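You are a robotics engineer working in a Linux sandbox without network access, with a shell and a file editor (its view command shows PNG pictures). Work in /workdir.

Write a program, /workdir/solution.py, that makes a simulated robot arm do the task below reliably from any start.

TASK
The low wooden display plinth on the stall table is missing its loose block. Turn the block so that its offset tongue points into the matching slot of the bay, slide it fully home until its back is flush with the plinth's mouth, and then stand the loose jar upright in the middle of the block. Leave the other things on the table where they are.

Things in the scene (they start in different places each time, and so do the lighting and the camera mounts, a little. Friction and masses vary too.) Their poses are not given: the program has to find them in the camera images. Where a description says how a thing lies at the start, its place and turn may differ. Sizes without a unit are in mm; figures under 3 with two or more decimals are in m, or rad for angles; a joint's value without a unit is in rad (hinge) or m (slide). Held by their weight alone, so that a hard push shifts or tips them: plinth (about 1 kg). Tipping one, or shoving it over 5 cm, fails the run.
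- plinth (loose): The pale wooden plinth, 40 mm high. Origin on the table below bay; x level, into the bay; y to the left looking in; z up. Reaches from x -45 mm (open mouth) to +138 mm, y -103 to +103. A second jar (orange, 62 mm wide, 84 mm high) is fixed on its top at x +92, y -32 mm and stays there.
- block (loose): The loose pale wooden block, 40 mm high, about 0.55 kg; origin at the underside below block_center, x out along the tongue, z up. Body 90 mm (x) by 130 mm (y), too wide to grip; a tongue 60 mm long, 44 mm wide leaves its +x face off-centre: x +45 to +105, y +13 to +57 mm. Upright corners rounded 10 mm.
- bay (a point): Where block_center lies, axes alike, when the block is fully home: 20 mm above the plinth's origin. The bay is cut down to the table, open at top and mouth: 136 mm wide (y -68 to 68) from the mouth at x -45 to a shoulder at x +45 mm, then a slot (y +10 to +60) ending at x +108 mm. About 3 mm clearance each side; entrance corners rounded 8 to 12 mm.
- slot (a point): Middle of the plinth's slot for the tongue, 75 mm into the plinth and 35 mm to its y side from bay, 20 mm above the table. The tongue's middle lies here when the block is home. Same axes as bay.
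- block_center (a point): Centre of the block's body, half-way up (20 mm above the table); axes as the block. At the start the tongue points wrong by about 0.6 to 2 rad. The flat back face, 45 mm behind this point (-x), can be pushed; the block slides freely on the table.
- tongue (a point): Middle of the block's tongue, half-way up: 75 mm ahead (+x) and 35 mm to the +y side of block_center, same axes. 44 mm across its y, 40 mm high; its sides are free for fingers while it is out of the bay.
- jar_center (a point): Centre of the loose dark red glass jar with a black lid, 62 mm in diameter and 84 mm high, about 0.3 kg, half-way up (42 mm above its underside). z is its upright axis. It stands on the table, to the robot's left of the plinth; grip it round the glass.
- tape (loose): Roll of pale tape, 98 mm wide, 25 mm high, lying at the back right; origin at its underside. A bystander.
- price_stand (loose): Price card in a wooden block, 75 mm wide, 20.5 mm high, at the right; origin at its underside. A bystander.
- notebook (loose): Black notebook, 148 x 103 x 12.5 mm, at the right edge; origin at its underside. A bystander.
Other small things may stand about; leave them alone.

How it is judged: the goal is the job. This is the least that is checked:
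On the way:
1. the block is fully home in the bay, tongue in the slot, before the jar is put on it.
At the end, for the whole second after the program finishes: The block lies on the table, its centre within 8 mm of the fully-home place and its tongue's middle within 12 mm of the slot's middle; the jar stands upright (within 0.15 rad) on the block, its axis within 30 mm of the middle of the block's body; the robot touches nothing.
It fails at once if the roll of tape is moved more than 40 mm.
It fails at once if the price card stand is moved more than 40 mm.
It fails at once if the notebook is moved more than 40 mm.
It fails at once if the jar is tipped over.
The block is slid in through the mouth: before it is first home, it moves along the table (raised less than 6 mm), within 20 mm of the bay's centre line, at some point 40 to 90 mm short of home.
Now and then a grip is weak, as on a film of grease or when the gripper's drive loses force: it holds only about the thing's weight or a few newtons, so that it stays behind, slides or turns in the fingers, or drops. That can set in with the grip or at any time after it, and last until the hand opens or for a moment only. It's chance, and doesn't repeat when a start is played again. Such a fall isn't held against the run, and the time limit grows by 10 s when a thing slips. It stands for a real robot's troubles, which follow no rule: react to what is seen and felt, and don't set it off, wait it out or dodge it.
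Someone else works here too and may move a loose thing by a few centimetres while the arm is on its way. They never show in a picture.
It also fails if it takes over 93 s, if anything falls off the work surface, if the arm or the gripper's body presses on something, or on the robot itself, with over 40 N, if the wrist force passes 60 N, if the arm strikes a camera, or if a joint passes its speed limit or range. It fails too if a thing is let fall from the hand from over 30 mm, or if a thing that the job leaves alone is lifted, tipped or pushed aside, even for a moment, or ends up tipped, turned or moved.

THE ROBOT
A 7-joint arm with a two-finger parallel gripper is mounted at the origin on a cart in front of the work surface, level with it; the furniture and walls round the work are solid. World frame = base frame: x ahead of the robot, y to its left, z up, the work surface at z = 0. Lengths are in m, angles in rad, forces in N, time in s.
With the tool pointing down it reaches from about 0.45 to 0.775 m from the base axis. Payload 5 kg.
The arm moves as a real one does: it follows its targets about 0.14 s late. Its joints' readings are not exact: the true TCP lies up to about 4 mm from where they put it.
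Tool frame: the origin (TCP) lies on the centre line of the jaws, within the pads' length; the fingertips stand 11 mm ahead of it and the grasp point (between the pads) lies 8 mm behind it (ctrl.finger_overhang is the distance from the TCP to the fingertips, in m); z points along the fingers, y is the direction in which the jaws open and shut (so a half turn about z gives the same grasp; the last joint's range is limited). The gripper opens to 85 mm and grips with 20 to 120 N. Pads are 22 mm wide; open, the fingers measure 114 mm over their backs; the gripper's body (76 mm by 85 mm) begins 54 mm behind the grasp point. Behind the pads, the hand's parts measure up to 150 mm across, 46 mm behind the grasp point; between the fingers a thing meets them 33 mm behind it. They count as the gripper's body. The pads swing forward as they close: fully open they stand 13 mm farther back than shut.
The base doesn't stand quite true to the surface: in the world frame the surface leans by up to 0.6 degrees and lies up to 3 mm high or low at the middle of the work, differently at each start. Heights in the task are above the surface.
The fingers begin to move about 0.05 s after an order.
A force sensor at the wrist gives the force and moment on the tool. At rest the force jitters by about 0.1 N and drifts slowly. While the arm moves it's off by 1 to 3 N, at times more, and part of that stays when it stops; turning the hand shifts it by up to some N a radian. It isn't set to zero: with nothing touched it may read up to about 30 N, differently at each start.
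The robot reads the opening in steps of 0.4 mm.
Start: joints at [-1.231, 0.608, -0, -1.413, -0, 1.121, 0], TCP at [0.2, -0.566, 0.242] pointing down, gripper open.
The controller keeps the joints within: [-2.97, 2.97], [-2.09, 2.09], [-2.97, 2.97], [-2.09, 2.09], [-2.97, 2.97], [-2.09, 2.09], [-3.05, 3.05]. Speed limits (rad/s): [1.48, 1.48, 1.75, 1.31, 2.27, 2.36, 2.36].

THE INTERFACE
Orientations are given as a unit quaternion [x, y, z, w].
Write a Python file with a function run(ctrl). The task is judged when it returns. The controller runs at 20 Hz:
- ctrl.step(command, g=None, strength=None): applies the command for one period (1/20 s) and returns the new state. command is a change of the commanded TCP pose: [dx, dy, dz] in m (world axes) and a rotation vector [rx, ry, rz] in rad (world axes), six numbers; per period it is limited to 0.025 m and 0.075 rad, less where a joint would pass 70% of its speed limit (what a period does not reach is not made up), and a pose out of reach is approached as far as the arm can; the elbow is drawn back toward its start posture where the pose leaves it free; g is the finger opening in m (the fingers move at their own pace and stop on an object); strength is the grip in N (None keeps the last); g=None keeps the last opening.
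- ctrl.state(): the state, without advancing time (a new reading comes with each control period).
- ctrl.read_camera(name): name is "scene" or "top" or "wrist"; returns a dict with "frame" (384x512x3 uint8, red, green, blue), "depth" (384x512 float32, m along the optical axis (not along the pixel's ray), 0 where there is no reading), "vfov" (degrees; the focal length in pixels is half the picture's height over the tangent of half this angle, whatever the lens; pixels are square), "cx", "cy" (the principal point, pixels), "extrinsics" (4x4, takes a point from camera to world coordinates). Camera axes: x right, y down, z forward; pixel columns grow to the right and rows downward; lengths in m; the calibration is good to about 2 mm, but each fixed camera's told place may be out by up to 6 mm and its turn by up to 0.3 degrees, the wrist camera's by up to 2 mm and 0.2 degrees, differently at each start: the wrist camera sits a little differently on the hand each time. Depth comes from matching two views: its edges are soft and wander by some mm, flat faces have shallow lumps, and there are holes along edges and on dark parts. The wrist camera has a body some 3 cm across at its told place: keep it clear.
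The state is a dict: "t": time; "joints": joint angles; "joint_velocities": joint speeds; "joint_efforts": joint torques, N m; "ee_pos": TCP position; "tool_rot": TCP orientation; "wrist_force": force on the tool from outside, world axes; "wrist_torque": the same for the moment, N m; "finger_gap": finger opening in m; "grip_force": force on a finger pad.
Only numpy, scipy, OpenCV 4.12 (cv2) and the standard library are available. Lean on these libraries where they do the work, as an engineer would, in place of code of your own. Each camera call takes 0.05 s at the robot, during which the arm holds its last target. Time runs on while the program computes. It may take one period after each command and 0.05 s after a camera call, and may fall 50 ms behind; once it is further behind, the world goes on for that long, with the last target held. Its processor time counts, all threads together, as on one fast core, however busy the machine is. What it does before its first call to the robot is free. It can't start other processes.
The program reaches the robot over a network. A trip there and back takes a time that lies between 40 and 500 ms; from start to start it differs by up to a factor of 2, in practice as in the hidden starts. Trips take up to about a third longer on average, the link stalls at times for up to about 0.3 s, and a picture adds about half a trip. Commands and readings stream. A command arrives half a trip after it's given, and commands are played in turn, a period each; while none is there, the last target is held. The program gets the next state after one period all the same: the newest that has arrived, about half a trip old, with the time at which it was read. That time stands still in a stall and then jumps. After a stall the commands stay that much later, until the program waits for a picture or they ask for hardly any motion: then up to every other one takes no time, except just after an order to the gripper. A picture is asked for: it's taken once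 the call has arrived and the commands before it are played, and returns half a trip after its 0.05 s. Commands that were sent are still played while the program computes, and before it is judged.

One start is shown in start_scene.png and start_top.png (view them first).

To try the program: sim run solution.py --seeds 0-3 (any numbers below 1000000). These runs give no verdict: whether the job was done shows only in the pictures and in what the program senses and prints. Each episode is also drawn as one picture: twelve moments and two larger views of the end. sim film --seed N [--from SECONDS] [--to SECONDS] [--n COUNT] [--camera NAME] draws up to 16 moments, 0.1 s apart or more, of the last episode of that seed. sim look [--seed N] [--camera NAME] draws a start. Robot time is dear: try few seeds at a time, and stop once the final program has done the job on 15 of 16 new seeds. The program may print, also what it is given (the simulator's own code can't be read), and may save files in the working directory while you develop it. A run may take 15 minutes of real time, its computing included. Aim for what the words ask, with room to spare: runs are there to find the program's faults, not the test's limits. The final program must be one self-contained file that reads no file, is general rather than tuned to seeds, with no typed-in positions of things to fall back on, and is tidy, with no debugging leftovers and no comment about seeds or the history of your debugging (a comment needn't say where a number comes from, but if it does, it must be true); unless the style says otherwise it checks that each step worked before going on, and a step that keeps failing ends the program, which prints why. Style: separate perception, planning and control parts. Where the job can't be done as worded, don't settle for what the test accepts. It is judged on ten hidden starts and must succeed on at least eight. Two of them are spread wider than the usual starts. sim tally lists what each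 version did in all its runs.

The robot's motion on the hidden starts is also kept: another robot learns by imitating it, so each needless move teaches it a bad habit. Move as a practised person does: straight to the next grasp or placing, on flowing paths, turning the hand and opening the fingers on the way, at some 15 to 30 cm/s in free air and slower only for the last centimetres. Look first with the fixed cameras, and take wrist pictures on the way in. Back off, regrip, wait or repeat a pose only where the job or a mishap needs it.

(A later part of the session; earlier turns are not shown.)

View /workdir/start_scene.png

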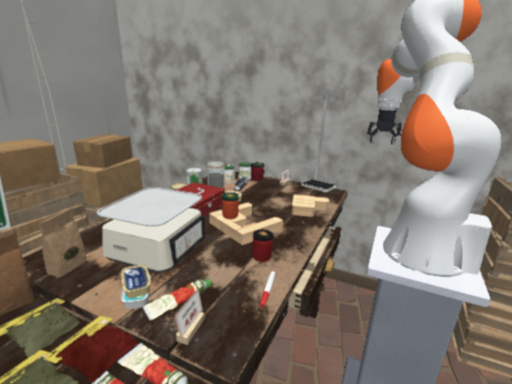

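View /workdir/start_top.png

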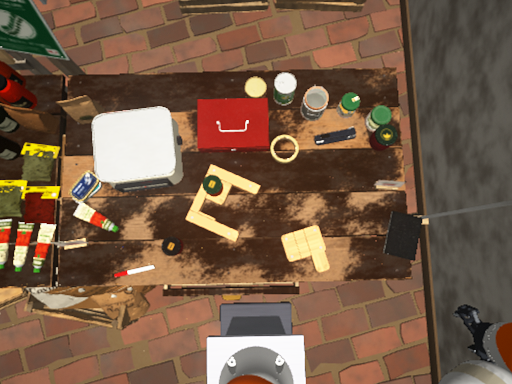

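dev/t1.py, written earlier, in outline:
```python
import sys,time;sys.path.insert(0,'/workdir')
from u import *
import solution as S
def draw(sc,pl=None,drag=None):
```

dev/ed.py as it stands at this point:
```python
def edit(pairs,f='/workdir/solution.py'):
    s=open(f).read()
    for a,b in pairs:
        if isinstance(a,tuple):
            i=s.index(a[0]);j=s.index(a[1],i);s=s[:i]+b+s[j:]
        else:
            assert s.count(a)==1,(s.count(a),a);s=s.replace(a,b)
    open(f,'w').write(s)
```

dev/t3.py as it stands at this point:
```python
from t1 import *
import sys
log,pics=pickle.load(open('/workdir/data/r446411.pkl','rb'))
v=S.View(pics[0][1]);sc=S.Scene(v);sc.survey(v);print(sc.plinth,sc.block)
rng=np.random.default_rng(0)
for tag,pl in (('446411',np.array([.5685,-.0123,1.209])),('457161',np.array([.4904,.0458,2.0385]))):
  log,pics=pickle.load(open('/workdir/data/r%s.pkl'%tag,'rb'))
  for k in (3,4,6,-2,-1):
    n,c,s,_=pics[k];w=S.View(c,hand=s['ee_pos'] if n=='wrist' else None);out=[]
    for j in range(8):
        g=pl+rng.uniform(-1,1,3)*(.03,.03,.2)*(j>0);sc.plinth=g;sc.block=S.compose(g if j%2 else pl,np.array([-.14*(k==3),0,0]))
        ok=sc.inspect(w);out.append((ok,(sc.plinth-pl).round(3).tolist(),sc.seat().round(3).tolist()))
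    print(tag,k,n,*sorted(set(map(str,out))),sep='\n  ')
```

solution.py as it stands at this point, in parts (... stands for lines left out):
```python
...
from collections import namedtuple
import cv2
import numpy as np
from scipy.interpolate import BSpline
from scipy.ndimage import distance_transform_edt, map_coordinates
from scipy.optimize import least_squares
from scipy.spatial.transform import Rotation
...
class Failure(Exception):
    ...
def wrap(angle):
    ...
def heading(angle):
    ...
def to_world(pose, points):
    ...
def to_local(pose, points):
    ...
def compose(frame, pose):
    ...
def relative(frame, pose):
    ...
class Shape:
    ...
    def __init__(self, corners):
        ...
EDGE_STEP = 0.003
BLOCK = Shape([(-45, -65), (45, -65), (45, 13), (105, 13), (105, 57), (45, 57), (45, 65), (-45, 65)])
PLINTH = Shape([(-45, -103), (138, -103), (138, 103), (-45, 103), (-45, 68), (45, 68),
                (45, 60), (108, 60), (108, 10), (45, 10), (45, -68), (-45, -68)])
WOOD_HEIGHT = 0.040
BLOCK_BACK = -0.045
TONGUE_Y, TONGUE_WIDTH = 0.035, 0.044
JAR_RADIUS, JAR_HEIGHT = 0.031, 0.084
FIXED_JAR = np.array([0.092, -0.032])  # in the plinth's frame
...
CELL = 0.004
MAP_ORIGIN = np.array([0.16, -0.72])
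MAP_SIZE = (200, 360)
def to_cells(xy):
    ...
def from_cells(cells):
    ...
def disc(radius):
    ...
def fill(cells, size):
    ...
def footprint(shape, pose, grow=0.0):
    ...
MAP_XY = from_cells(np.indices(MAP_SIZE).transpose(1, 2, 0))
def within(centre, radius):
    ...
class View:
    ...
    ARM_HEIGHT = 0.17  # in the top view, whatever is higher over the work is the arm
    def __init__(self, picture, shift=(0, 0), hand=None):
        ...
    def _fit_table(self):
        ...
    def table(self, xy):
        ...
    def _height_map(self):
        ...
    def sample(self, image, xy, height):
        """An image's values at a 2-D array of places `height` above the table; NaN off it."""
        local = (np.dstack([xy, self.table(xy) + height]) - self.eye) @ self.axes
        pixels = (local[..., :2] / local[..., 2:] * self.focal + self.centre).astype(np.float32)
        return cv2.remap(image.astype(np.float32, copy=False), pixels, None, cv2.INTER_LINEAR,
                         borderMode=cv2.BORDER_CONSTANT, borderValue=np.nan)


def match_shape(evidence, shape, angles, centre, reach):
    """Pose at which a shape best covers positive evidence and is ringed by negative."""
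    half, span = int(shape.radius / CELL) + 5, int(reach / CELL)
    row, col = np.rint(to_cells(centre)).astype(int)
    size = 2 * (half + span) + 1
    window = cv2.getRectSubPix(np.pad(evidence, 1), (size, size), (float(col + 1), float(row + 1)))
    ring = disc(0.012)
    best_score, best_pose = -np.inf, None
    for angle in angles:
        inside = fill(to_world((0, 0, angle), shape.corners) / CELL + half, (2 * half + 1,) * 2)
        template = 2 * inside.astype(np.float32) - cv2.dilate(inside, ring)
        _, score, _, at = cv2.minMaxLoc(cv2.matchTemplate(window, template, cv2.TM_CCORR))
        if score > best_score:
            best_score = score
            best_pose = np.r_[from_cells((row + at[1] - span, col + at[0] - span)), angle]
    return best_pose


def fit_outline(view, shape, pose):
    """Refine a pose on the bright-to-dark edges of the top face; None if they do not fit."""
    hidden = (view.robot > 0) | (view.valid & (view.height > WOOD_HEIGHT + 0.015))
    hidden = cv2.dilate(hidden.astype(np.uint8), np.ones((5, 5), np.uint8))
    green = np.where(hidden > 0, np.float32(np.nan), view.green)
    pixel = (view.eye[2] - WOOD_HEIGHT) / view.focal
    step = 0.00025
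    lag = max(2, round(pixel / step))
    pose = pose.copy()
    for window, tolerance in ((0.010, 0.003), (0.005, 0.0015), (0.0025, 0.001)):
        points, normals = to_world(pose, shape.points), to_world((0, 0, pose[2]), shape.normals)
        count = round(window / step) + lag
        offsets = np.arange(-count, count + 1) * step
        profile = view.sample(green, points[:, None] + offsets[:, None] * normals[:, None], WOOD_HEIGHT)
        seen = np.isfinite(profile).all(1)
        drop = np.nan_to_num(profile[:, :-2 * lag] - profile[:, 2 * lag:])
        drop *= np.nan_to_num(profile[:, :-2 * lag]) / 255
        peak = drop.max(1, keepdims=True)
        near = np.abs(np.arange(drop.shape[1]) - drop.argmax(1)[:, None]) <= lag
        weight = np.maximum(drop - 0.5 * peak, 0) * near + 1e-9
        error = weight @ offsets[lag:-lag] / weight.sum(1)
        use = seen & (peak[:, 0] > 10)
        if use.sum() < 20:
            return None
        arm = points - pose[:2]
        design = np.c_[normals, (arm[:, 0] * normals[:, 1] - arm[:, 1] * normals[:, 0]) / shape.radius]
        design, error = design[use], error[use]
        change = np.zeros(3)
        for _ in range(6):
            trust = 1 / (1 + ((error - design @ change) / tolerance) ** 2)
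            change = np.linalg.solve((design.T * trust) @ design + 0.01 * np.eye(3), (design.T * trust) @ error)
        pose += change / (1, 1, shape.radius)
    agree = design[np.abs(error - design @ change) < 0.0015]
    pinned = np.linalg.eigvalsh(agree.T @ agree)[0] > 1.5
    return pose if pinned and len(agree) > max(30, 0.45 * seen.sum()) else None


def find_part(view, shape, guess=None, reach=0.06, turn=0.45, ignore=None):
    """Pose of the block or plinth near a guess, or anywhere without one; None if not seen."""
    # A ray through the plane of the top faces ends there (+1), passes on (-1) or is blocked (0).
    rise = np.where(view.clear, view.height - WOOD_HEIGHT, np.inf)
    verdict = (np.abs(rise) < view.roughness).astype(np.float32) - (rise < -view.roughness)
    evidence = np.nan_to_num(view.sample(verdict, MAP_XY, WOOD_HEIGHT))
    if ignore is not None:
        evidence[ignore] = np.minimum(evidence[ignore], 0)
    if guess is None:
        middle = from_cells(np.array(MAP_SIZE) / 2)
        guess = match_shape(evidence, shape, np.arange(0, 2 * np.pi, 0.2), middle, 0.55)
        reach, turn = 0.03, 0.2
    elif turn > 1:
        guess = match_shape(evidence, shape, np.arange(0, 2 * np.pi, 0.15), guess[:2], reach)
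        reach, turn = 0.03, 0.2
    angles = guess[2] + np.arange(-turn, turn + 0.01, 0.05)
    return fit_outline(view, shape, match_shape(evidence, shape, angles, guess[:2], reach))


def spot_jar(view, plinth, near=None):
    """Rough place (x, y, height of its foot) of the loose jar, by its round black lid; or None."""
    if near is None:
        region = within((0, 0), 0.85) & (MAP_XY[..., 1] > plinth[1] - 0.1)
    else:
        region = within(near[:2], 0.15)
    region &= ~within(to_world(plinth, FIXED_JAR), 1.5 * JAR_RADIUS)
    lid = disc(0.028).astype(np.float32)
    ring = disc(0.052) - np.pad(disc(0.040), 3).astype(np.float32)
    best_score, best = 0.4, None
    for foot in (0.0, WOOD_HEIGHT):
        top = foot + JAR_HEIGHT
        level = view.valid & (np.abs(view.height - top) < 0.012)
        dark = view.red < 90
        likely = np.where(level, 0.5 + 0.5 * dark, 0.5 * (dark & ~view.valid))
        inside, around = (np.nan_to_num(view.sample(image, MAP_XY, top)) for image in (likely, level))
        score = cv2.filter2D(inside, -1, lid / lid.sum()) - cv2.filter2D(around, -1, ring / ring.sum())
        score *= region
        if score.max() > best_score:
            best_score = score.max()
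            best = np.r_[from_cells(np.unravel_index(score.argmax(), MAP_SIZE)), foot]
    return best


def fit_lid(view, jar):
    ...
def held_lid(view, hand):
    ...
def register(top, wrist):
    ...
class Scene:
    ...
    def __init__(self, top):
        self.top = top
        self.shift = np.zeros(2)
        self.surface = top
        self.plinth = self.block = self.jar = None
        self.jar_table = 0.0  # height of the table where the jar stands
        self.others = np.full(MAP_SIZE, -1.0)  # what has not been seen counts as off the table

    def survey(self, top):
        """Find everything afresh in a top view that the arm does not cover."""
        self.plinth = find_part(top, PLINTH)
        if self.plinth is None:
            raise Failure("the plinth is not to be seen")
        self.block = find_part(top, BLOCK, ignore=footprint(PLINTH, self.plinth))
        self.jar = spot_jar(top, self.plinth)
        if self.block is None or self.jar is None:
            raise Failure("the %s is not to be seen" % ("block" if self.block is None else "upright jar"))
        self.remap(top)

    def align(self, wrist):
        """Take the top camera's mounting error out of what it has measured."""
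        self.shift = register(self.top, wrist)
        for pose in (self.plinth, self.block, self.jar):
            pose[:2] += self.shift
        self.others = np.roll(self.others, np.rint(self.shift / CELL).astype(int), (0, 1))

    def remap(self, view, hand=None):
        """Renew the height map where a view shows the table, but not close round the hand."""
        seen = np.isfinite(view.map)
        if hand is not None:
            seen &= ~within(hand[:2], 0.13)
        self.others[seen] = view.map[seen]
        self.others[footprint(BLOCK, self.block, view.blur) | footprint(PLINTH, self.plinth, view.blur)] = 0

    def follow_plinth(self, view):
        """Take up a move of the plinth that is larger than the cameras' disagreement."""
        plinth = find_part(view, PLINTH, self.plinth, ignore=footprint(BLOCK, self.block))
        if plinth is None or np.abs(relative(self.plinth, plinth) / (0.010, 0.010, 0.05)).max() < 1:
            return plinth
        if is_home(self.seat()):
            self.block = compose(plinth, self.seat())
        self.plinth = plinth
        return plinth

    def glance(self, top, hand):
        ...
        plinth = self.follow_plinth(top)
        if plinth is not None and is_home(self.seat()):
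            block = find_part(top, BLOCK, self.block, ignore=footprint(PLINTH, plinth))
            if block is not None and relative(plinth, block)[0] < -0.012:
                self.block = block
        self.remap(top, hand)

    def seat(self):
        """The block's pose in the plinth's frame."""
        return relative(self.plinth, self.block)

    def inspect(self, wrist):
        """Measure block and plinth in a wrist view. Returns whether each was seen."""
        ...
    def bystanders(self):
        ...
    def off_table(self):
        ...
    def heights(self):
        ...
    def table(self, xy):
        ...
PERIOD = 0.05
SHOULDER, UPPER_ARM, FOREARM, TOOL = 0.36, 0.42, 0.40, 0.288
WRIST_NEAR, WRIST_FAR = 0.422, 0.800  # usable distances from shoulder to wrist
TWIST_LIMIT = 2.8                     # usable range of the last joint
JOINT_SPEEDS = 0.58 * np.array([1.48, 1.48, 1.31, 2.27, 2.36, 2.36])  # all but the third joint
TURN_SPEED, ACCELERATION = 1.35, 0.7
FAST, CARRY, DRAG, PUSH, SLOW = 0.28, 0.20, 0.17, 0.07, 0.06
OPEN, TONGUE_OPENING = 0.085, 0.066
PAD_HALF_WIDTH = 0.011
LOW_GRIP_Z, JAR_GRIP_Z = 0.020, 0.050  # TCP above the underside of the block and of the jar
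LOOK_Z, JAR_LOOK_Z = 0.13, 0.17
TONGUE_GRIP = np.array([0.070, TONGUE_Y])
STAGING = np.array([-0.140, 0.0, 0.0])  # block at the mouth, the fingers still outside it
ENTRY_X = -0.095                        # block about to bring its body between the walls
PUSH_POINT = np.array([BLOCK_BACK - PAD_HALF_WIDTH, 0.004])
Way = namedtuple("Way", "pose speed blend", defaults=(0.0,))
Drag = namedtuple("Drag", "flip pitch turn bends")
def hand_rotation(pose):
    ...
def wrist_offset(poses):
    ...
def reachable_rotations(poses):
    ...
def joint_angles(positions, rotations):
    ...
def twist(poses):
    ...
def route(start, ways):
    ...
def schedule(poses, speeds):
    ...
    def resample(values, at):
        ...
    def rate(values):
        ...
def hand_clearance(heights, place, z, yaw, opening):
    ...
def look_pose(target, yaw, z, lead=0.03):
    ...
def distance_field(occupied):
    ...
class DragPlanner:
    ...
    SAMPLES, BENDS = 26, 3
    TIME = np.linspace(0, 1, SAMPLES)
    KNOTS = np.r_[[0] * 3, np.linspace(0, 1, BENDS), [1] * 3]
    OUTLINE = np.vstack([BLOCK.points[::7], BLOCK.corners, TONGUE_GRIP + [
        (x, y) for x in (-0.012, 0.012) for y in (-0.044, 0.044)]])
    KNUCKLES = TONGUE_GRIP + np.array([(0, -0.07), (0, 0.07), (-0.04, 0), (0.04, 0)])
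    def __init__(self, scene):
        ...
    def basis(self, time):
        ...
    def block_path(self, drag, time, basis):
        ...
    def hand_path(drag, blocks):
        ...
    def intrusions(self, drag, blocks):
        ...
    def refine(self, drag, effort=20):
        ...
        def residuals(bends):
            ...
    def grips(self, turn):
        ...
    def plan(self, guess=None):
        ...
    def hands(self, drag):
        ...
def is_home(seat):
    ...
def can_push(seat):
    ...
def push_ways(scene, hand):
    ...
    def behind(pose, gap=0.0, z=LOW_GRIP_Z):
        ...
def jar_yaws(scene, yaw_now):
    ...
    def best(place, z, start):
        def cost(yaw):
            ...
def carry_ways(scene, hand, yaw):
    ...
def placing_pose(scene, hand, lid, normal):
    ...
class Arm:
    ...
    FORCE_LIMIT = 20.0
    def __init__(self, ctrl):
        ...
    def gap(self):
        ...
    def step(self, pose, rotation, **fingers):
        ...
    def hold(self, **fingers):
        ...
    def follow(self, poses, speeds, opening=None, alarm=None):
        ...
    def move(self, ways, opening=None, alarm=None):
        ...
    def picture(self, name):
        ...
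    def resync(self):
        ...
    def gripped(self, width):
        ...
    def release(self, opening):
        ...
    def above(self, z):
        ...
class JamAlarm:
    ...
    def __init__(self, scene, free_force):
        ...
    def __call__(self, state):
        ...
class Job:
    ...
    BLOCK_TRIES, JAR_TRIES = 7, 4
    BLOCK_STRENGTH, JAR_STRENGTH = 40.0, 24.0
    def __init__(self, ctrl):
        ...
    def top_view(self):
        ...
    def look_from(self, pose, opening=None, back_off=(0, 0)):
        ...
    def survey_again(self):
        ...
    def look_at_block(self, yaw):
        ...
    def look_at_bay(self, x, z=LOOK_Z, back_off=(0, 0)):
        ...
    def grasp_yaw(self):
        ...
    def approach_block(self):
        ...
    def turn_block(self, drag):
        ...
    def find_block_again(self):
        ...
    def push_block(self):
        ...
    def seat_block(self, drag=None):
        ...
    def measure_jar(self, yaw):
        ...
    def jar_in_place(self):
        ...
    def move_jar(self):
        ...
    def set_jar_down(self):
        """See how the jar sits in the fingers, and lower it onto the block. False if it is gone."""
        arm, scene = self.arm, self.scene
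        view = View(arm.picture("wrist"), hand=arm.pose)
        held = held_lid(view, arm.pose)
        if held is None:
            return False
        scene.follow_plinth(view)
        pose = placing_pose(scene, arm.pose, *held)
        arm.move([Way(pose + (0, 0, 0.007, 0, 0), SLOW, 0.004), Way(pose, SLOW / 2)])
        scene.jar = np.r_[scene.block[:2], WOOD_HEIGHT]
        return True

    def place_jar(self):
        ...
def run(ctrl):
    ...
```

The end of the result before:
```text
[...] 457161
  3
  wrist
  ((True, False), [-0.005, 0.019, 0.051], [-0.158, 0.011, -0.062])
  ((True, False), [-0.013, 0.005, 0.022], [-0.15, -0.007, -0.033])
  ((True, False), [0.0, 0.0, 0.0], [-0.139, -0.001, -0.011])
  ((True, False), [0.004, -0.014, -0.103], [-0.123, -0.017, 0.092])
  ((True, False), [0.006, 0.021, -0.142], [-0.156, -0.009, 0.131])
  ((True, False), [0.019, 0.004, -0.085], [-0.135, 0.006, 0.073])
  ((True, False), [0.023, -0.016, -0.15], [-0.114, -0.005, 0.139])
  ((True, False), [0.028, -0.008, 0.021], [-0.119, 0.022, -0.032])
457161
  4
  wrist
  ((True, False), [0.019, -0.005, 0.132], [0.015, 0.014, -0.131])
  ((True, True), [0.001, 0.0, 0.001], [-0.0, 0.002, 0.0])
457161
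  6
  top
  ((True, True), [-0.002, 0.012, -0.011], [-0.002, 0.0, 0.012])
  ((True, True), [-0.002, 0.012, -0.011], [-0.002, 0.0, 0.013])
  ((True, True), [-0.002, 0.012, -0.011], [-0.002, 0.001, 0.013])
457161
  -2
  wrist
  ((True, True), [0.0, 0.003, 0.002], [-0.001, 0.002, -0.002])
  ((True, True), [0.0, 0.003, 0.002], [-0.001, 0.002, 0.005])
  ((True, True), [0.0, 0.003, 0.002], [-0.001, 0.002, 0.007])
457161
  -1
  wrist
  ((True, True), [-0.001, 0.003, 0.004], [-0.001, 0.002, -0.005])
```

```bash
cd /workdir/dev; cat > t4.py <<'E'
from t1 import *
ms=S.match_shape
def m2(ev,*a):
    global EV;EV=ev;r=ms(ev,*a);print('coarse',r);return r
S.match_shape=m2
ims=[]
for tag,pl in (('446411',np.array([.5685,-.0123,1.209])),('457161',np.array([.4904,.0458,2.0385]))):
  log,pics=pickle.load(open('/workdir/data/r%s.pkl'%tag,'rb'))
  for k in (3,4):
    n,c,s,_=pics[k];w=S.View(c,hand=s['ee_pos'])
    print(S.find_part(w,S.PLINTH,pl), S.fit_outline(w,S.PLINTH,pl),pl)
    ims.append(cv2.resize(((EV+1)*127).astype('u1')[40:160,120:240],None,fx=4,fy=4,interpolation=0))
cv2.imwrite('/tmp/a.png',np.hstack(ims))
E
python3 t4.py
```

View /tmp/a.png

```text
coarse [ 0.56  -0.032  1.209]
None [ 0.5685 -0.0123  1.2091] [ 0.5685 -0.0123  1.209 ]
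coarse [ 0.552 -0.072  1.259]
None [ 0.5694 -0.0122  1.2096] [ 0.5685 -0.0123  1.209 ]
coarse [0.496  0.032  1.9885]
None [0.4904 0.0458 2.0383] [0.4904 0.0458 2.0385]
coarse [ 0.52   -0.008   2.0385]
[ 0.5146 -0.      2.0382] [0.4912 0.0461 2.0391] [0.4904 0.0458 2.0385]
```

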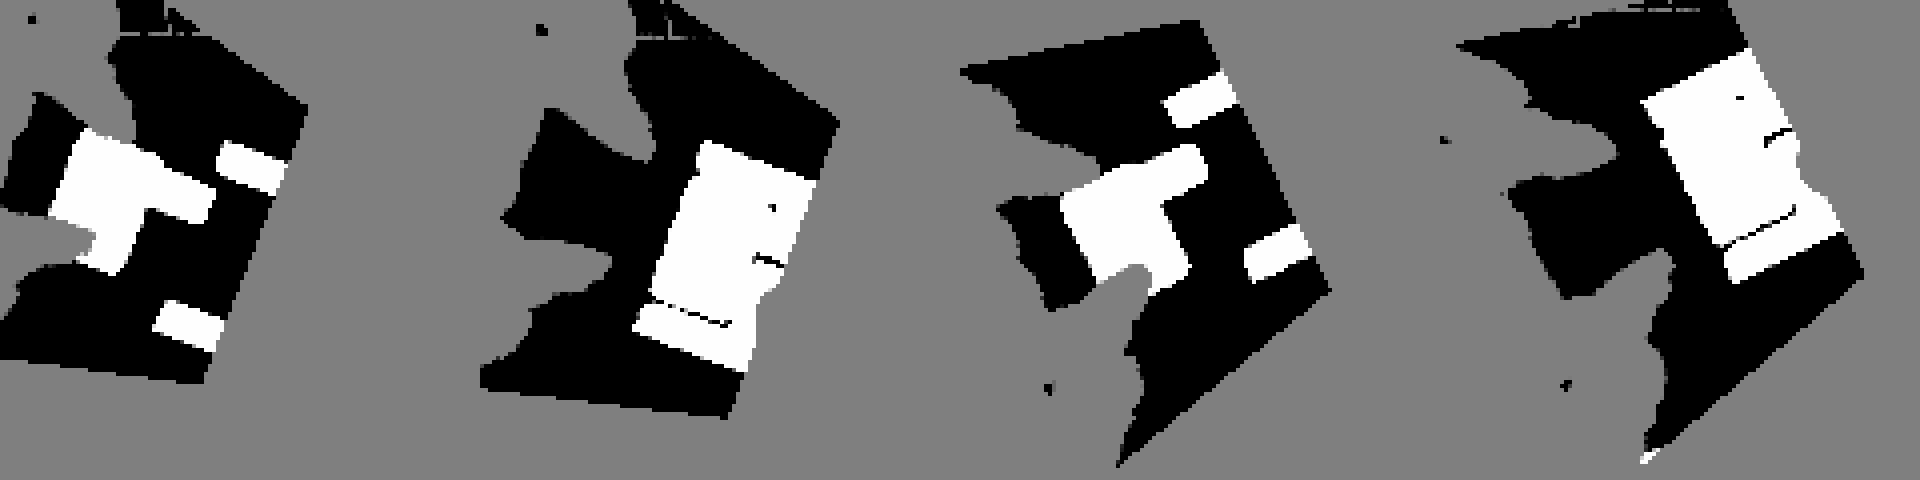

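```bash
cd /workdir/dev; python3 - <<'E'
from ed import edit
edit([
(('def match_shape','def fit_outline'),'''def match_shape(wood, air, shape, angles, centre, reach):
    """Pose at which a shape covers the most wood, with no air inside it and no wood just round it."""
    half, span = int(shape.radius / CELL) + 5, int(reach / CELL)
    row, col = np.rint(to_cells(centre)).astype(int)
    size = 2 * (half + span) + 1
    layers = [cv2.getRectSubPix(np.pad(layer, 1), (size, size), (float(col + 1), float(row + 1)))
              for layer in (wood - 3 * air, -wood)]
    ring = disc(0.012)
    best_score, best_pose = -np.inf, None
    for angle in angles:
        inside = fill(to_world((0, 0, angle), shape.corners) / CELL + half, (2 * half + 1,) * 2)
        scores = sum(cv2.matchTemplate(layer, template.astype(np.float32), cv2.TM_CCORR)
                     for layer, template in zip(layers, (inside, cv2.dilate(inside, ring) - inside)))
        _, score, _, at = cv2.minMaxLoc(scores)
        if score > best_score:
            best_score = score
            best_pose = np.r_[from_cells((row + at[1] - span, col + at[0] - span)), angle]
    return best_pose


'''),
(('    # A ray through the plane','def spot_jar'),'''    # A ray through the plane of the top faces ends there (wood), passes on (air) or is blocked.
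    rise = np.where(view.clear, view.height - WOOD_HEIGHT, np.inf)
    wood, air = (np.nan_to_num(view.sample(image, MAP_XY, WOOD_HEIGHT))
                 for image in (np.abs(rise) < view.roughness, rise < -view.roughness))
    if ignore is not None:
        wood[ignore] = 0
    if guess is None:
        guess, reach, turn = from_cells(np.array(MAP_SIZE) / 2), 0.5, np.pi
    if turn > 1:
        guess = match_shape(wood, air, shape, np.arange(0, 2 * np.pi, 0.15), guess[:2], reach)
        reach, turn = 0.03, 0.2
    angles = guess[2] + np.arange(-turn, turn + 0.01, 0.05)
    pose = fit_outline(view, shape, match_shape(wood, air, shape, angles, guess[:2], reach))
    if pose is None:
        return None
    core = cv2.erode(footprint(shape, pose).astype(np.uint8), disc(0.008)) > 0
    return pose if air[core].sum() < 0.08 * wood[core].sum() else None


'''),
])
E
python3 t3.py; OMP_NUM_THREADS=1 OPENBLAS_NUM_THREADS=1 python3 t1.py | head -17
```

```text
[ 0.5738 -0.0097  1.1949] [ 0.5961 -0.2071  5.6202]
446411
  3
  wrist
  ((True, True), [0.0, -0.0, 0.0], [-0.138, -0.0, -0.022])
446411
  4
  wrist
  ((True, True), [0.001, 0.0, 0.001], [-0.001, 0.002, -0.001])
446411
  6
  top
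  ((True, True), [0.005, 0.003, -0.012], [-0.001, -0.0, -0.0])
  ((True, True), [0.005, 0.003, -0.013], [-0.001, -0.0, -0.0])
446411
  -2
  wrist
  ((True, True), [0.002, -0.001, 0.001], [-0.001, 0.002, -0.001])
446411
  -1
  wrist
  ((True, True), [0.001, 0.0, 0.001], [-0.001, 0.002, -0.001])
  ((True, True), [0.001, 0.0, 0.001], [-0.001, 0.002, -0.0])
457161
  3
  wrist
  ((True, True), [-0.0, 0.0, -0.0], [-0.139, -0.001, -0.011])
457161
  4
  wrist
  ((True, True), [0.001, 0.0, 0.001], [-0.0, 0.002, 0.0])
457161
  6
  top
  ((True, True), [-0.002, 0.012, -0.011], [-0.002, 0.0, 0.012])
457161
  -2
  wrist
  ((True, True), [0.0, 0.003, 0.002], [-0.001, 0.002, -0.001])
  ((True, True), [0.0, 0.003, 0.002], [-0.001, 0.002, -0.002])
  ((True, True), [0.0, 0.003, 0.002], [-0.001, 0.002, 0.005])
  ((True, True), [0.0, 0.003, 0.002], [-0.001, 0.002, 0.007])
457161
  -1
  wrist
  ((True, True), [-0.001, 0.003, 0.004], [-0.001, 0.002, -0.005])
0 [0.4583 0.0171 1.5634] [ 0.4972 -0.3292  0.3286] [0.456 0.392 0.   ] (0, 0, np.float64(1.234851278376503)) [0.058 0.694 0.113] 0.0
1 [ 0.5738 -0.0097  1.1949] [ 0.5961 -0.2071  5.6202] [0.468 0.424 0.   ] (0, 0, np.float64(1.8578178905511429)) [0.04  0.695 0.113] 0.0
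2 [0.4889 0.0569 2.0251] [ 0.5843 -0.1194  5.3726] [0.58  0.348 0.   ] (0, 0, np.float64(2.935702847797753)) [0.027 0.681 0.11 ] 0.0
3 [0.5495 0.1194 1.7757] [ 0.4421 -0.1652  4.1811] [0.512 0.384 0.   ] (1, 0, np.float64(-2.4053006344299535)) [0.028 0.671 0.147] 0.0026464188283552084
4 [0.4658 0.0717 1.2919] [ 0.5664 -0.3054  5.9588] [0.544 0.384 0.   ] (0, 0.12, np.float64(1.616296646217097)) [0.023 0.648 0.104] 0.0
5 [0.53   0.0279 1.2721] [ 0.5411 -0.2955  5.9729] [0.436 0.456 0.   ] (0, 0, np.float64(1.582318927282775)) [0.029 0.558 0.118] 0.0
6 [0.6037 0.0326 1.4913] [ 0.4756 -0.2238  3.9052] [0.544 0.328 0.   ] (1, 0, np.float64(-2.413920519769148)) [0.027 0.612 0.15 ] 0.0020062671111341236
Traceback (most recent call last):
  File "/workdir/dev/t1.py", line 19, in <module>
    d=load(i);t=time.process_time();v=S.View(d['top']);t1=time.process_time();sc=S.Scene(v);sc.survey(v);t2=time.process_time()
                                                                                            ~~~~~~~~~^^^
  File "/workdir/solution.py", line 357, in survey
    raise Failure("the plinth is not to be seen")
solution.Failure: the plinth is not to be seen
```

```bash
cd /workdir/dev; python3 - <<'E'
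from ed import edit
edit([
(('def match_shape','def fit_outline'),'''def match_shape(wood, air, shape, angles, centre, reach, stride=1):
    """Pose at which a shape covers the most wood, with no air inside it and no wood just round it."""
    cell = stride * CELL
    half, span = int((shape.radius + 0.02) / cell), int(reach / cell)
    size = stride * (2 * (half + span) + 1)
    row, col = to_cells(centre) + 1
    layers = [cv2.resize(cv2.getRectSubPix(np.pad(layer, 1), (size, size), (col, row)), None,
                         fx=1 / stride, fy=1 / stride, interpolation=cv2.INTER_AREA)
              for layer in (wood - air, -wood)]
    ring = disc(0.016 / stride)
    best_score, best_pose = -np.inf, None
    for angle in angles:
        inside = fill(to_world((0, 0, angle), shape.corners) / cell + half, (2 * half + 1,) * 2)
        scores = sum(cv2.matchTemplate(layer, template.astype(np.float32), cv2.TM_CCORR)
                     for layer, template in zip(layers, (inside, cv2.dilate(inside, ring) - inside)))
        _, score, _, at = cv2.minMaxLoc(scores)
        if score > best_score:
            best_score, best_pose = score, np.r_[centre + cell * (np.array(at[::-1]) - span), angle]
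    return best_pose


'''),
('np.arange(0, 2 * np.pi, 0.15), guess[:2], reach)','np.arange(0, 2 * np.pi, 0.1), guess[:2], reach, stride=2)'),
('match_shape(wood, air, shape, angles, guess[:2], reach))','match_shape(wood, 2.5 * air, shape, angles, guess[:2], reach))'),
(('    def follow_plinth','    def seat(self)'),'''    def move_plinth(self, plinth):
        """A block that is home goes with its plinth."""
        if is_home(self.seat()):
            self.block = compose(plinth, self.seat())
        self.plinth = plinth

    def glance(self, top, hand):
        """Follow what someone may have moved, in a top view that the arm partly covers."""
        plinth = find_part(top, PLINTH, self.plinth, ignore=footprint(BLOCK, self.block))
        if plinth is not None:
            # The wrist camera's measure is the better one, as long as the plinth has stayed put.
            if all(np.abs(relative(old, plinth) / (0.006, 0.006, 0.04)).max() > 1
                   for old in (self.plinth_from_top, self.plinth)):
                self.move_plinth(plinth)
            self.plinth_from_top = plinth
            if is_home(self.seat()):
                block = find_part(top, BLOCK, self.block, ignore=footprint(PLINTH, plinth))
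                if block is not None and relative(plinth, block)[0] < -0.012:
                    self.block = block
        self.remap(top, hand)

'''),
('''        scene.follow_plinth(view)
''','''        plinth = find_part(view, PLINTH, scene.plinth, ignore=footprint(BLOCK, scene.block))
        if plinth is not None:
            scene.move_plinth(plinth)
'''),
('self.plinth = self.block = self.jar = None','self.plinth = self.plinth_from_top = self.block = self.jar = None'),
('        self.plinth = find_part(top, PLINTH)\n','        self.plinth = self.plinth_from_top = find_part(top, PLINTH)\n'),
('''        for pose in (self.plinth, self.block, self.jar):
            pose[:2] += self.shift
''','''        shift = np.r_[self.shift, 0]
        self.plinth = self.plinth_from_top = self.plinth + shift
        self.block, self.jar = self.block + shift, self.jar + shift
'''),
])
E
python3 t3.py; OMP_NUM_THREADS=1 OPENBLAS_NUM_THREADS=1 python3 t1.py | head -17
```

```text
[ 0.5738 -0.0097  1.1949] [ 0.5961 -0.2071  5.6202]
446411
  3
  wrist
  ((True, True), [0.0, -0.0, 0.0], [-0.138, -0.0, -0.022])
446411
  4
  wrist
  ((True, True), [0.001, 0.0, 0.001], [-0.001, 0.002, -0.001])
446411
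  6
  top
  ((True, True), [0.005, 0.003, -0.012], [-0.001, -0.0, -0.0])
  ((True, True), [0.005, 0.003, -0.013], [-0.001, -0.0, -0.0])
  ((True, True), [0.005, 0.003, -0.013], [-0.001, -0.0, 0.001])
  ((True, True), [0.005, 0.003, -0.013], [-0.001, -0.0, 0.004])
446411
  -2
  wrist
  ((True, True), [0.002, -0.001, 0.001], [-0.001, 0.002, -0.001])
446411
  -1
  wrist
  ((True, True), [0.001, 0.0, 0.001], [-0.001, 0.002, -0.001])
  ((True, True), [0.001, 0.0, 0.001], [-0.001, 0.002, -0.0])
457161
  3
  wrist
  ((True, True), [-0.0, 0.0, -0.0], [-0.139, -0.001, -0.011])
457161
  4
  wrist
  ((True, True), [0.001, 0.0, 0.001], [-0.0, 0.002, 0.0])
457161
  6
  top
  ((True, True), [-0.002, 0.012, -0.011], [-0.002, 0.0, 0.012])
  ((True, True), [-0.002, 0.012, -0.011], [-0.002, 0.001, 0.012])
  ((True, True), [-0.002, 0.012, -0.011], [-0.002, 0.001, 0.013])
457161
  -2
  wrist
  ((True, True), [0.0, 0.003, 0.002], [-0.001, 0.002, -0.001])
  ((True, True), [0.0, 0.003, 0.002], [-0.001, 0.002, -0.002])
457161
  -1
  wrist
  ((True, True), [-0.001, 0.003, 0.004], [-0.001, 0.002, -0.005])
0 [0.4583 0.0171 1.5634] [ 0.4972 -0.3292  0.3286] [0.456 0.392 0.   ] (0, 0, np.float64(1.234851278376503)) [0.056 0.34  0.116] 0.0
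1 [ 0.5738 -0.0097  1.1949] [ 0.5961 -0.2071  5.6202] [0.468 0.424 0.   ] (0, 0, np.float64(1.857817890551142)) [0.032 0.339 0.114] 0.0
2 [0.4889 0.0569 2.0251] [ 0.5843 -0.1194  5.3726] [0.58  0.348 0.   ] (0, 0, np.float64(2.935702847797753)) [0.025 0.345 0.116] 0.0
3 [0.5495 0.1194 1.7757] [ 0.4421 -0.1652  4.1811] [0.512 0.384 0.   ] (1, 0, np.float64(-2.405300634429954)) [0.026 0.336 0.149] 0.0026464188863228686
4 [0.4658 0.0717 1.2919] [ 0.5664 -0.3054  5.9588] [0.544 0.384 0.   ] (0, 0.12, np.float64(1.616296646217097)) [0.023 0.338 0.114] 0.0
5 [0.53   0.0279 1.2721] [ 0.5411 -0.2955  5.9729] [0.436 0.456 0.   ] (0, 0, np.float64(1.582318927282775)) [0.021 0.339 0.113] 0.0
6 [0.6037 0.0326 1.4913] [ 0.4756 -0.2238  3.9052] [0.544 0.328 0.   ] (1, 0, np.float64(-2.413920519769148)) [0.022 0.337 0.148] 0.002006267145375655
7 [0.587  0.081  1.2953] [ 0.5754 -0.3861  0.9424] [0.452 0.44  0.   ] (0, 0, np.float64(0.35292958963959364)) [0.023 0.343 0.118] 0.0
[0.4889 0.0569 2.0251] [ 0.5843 -0.1194  5.3726] [0.58  0.348 0.   ]
[ 0.0037 -0.0073] (True, False) [0. 0. 0.] [ 0.0027 -0.0067  0.0094] [-0.0052  0.0014  0.0051] [0.026 0.037 0.158]
[ 0.0037 -0.0073] (True, False) [0. 0. 0.] [ 0.0028 -0.0068  0.0101] [-0.0051  0.0013  0.005 ] [0.037 0.039 0.164]
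top [0.4889 0.0569 2.0257]
[ 0.0033 -0.0118] (True, False) [0. 0. 0.] [ 0.003  -0.0111  0.0081] [-0.0052 -0.001   0.0046] [0.036 0.041 0.161]
[ 0.0013 -0.0097] (True, False) [0. 0. 0.] [ 0.0023 -0.0095  0.0054] [-0.008  -0.0004  0.0062] [0.028 0.04  0.174]
[ 0.0013 -0.0103] (True, True) [ 0.0006 -0.0104  0.0143] [ 0.0028 -0.0099  0.0062] [-0.0089 -0.0004  0.0066] [0.035 0.041 0.174]
[ 0.0023 -0.0103] (False, True) [ 0.0046 -0.0099  0.0109] [0. 0. 0.] [-0.0103  0.0016  0.0067] [0.033 0.04  0.325]
[0.584 0.348 0.   ] [0.5834 0.3464 0.    ]
```

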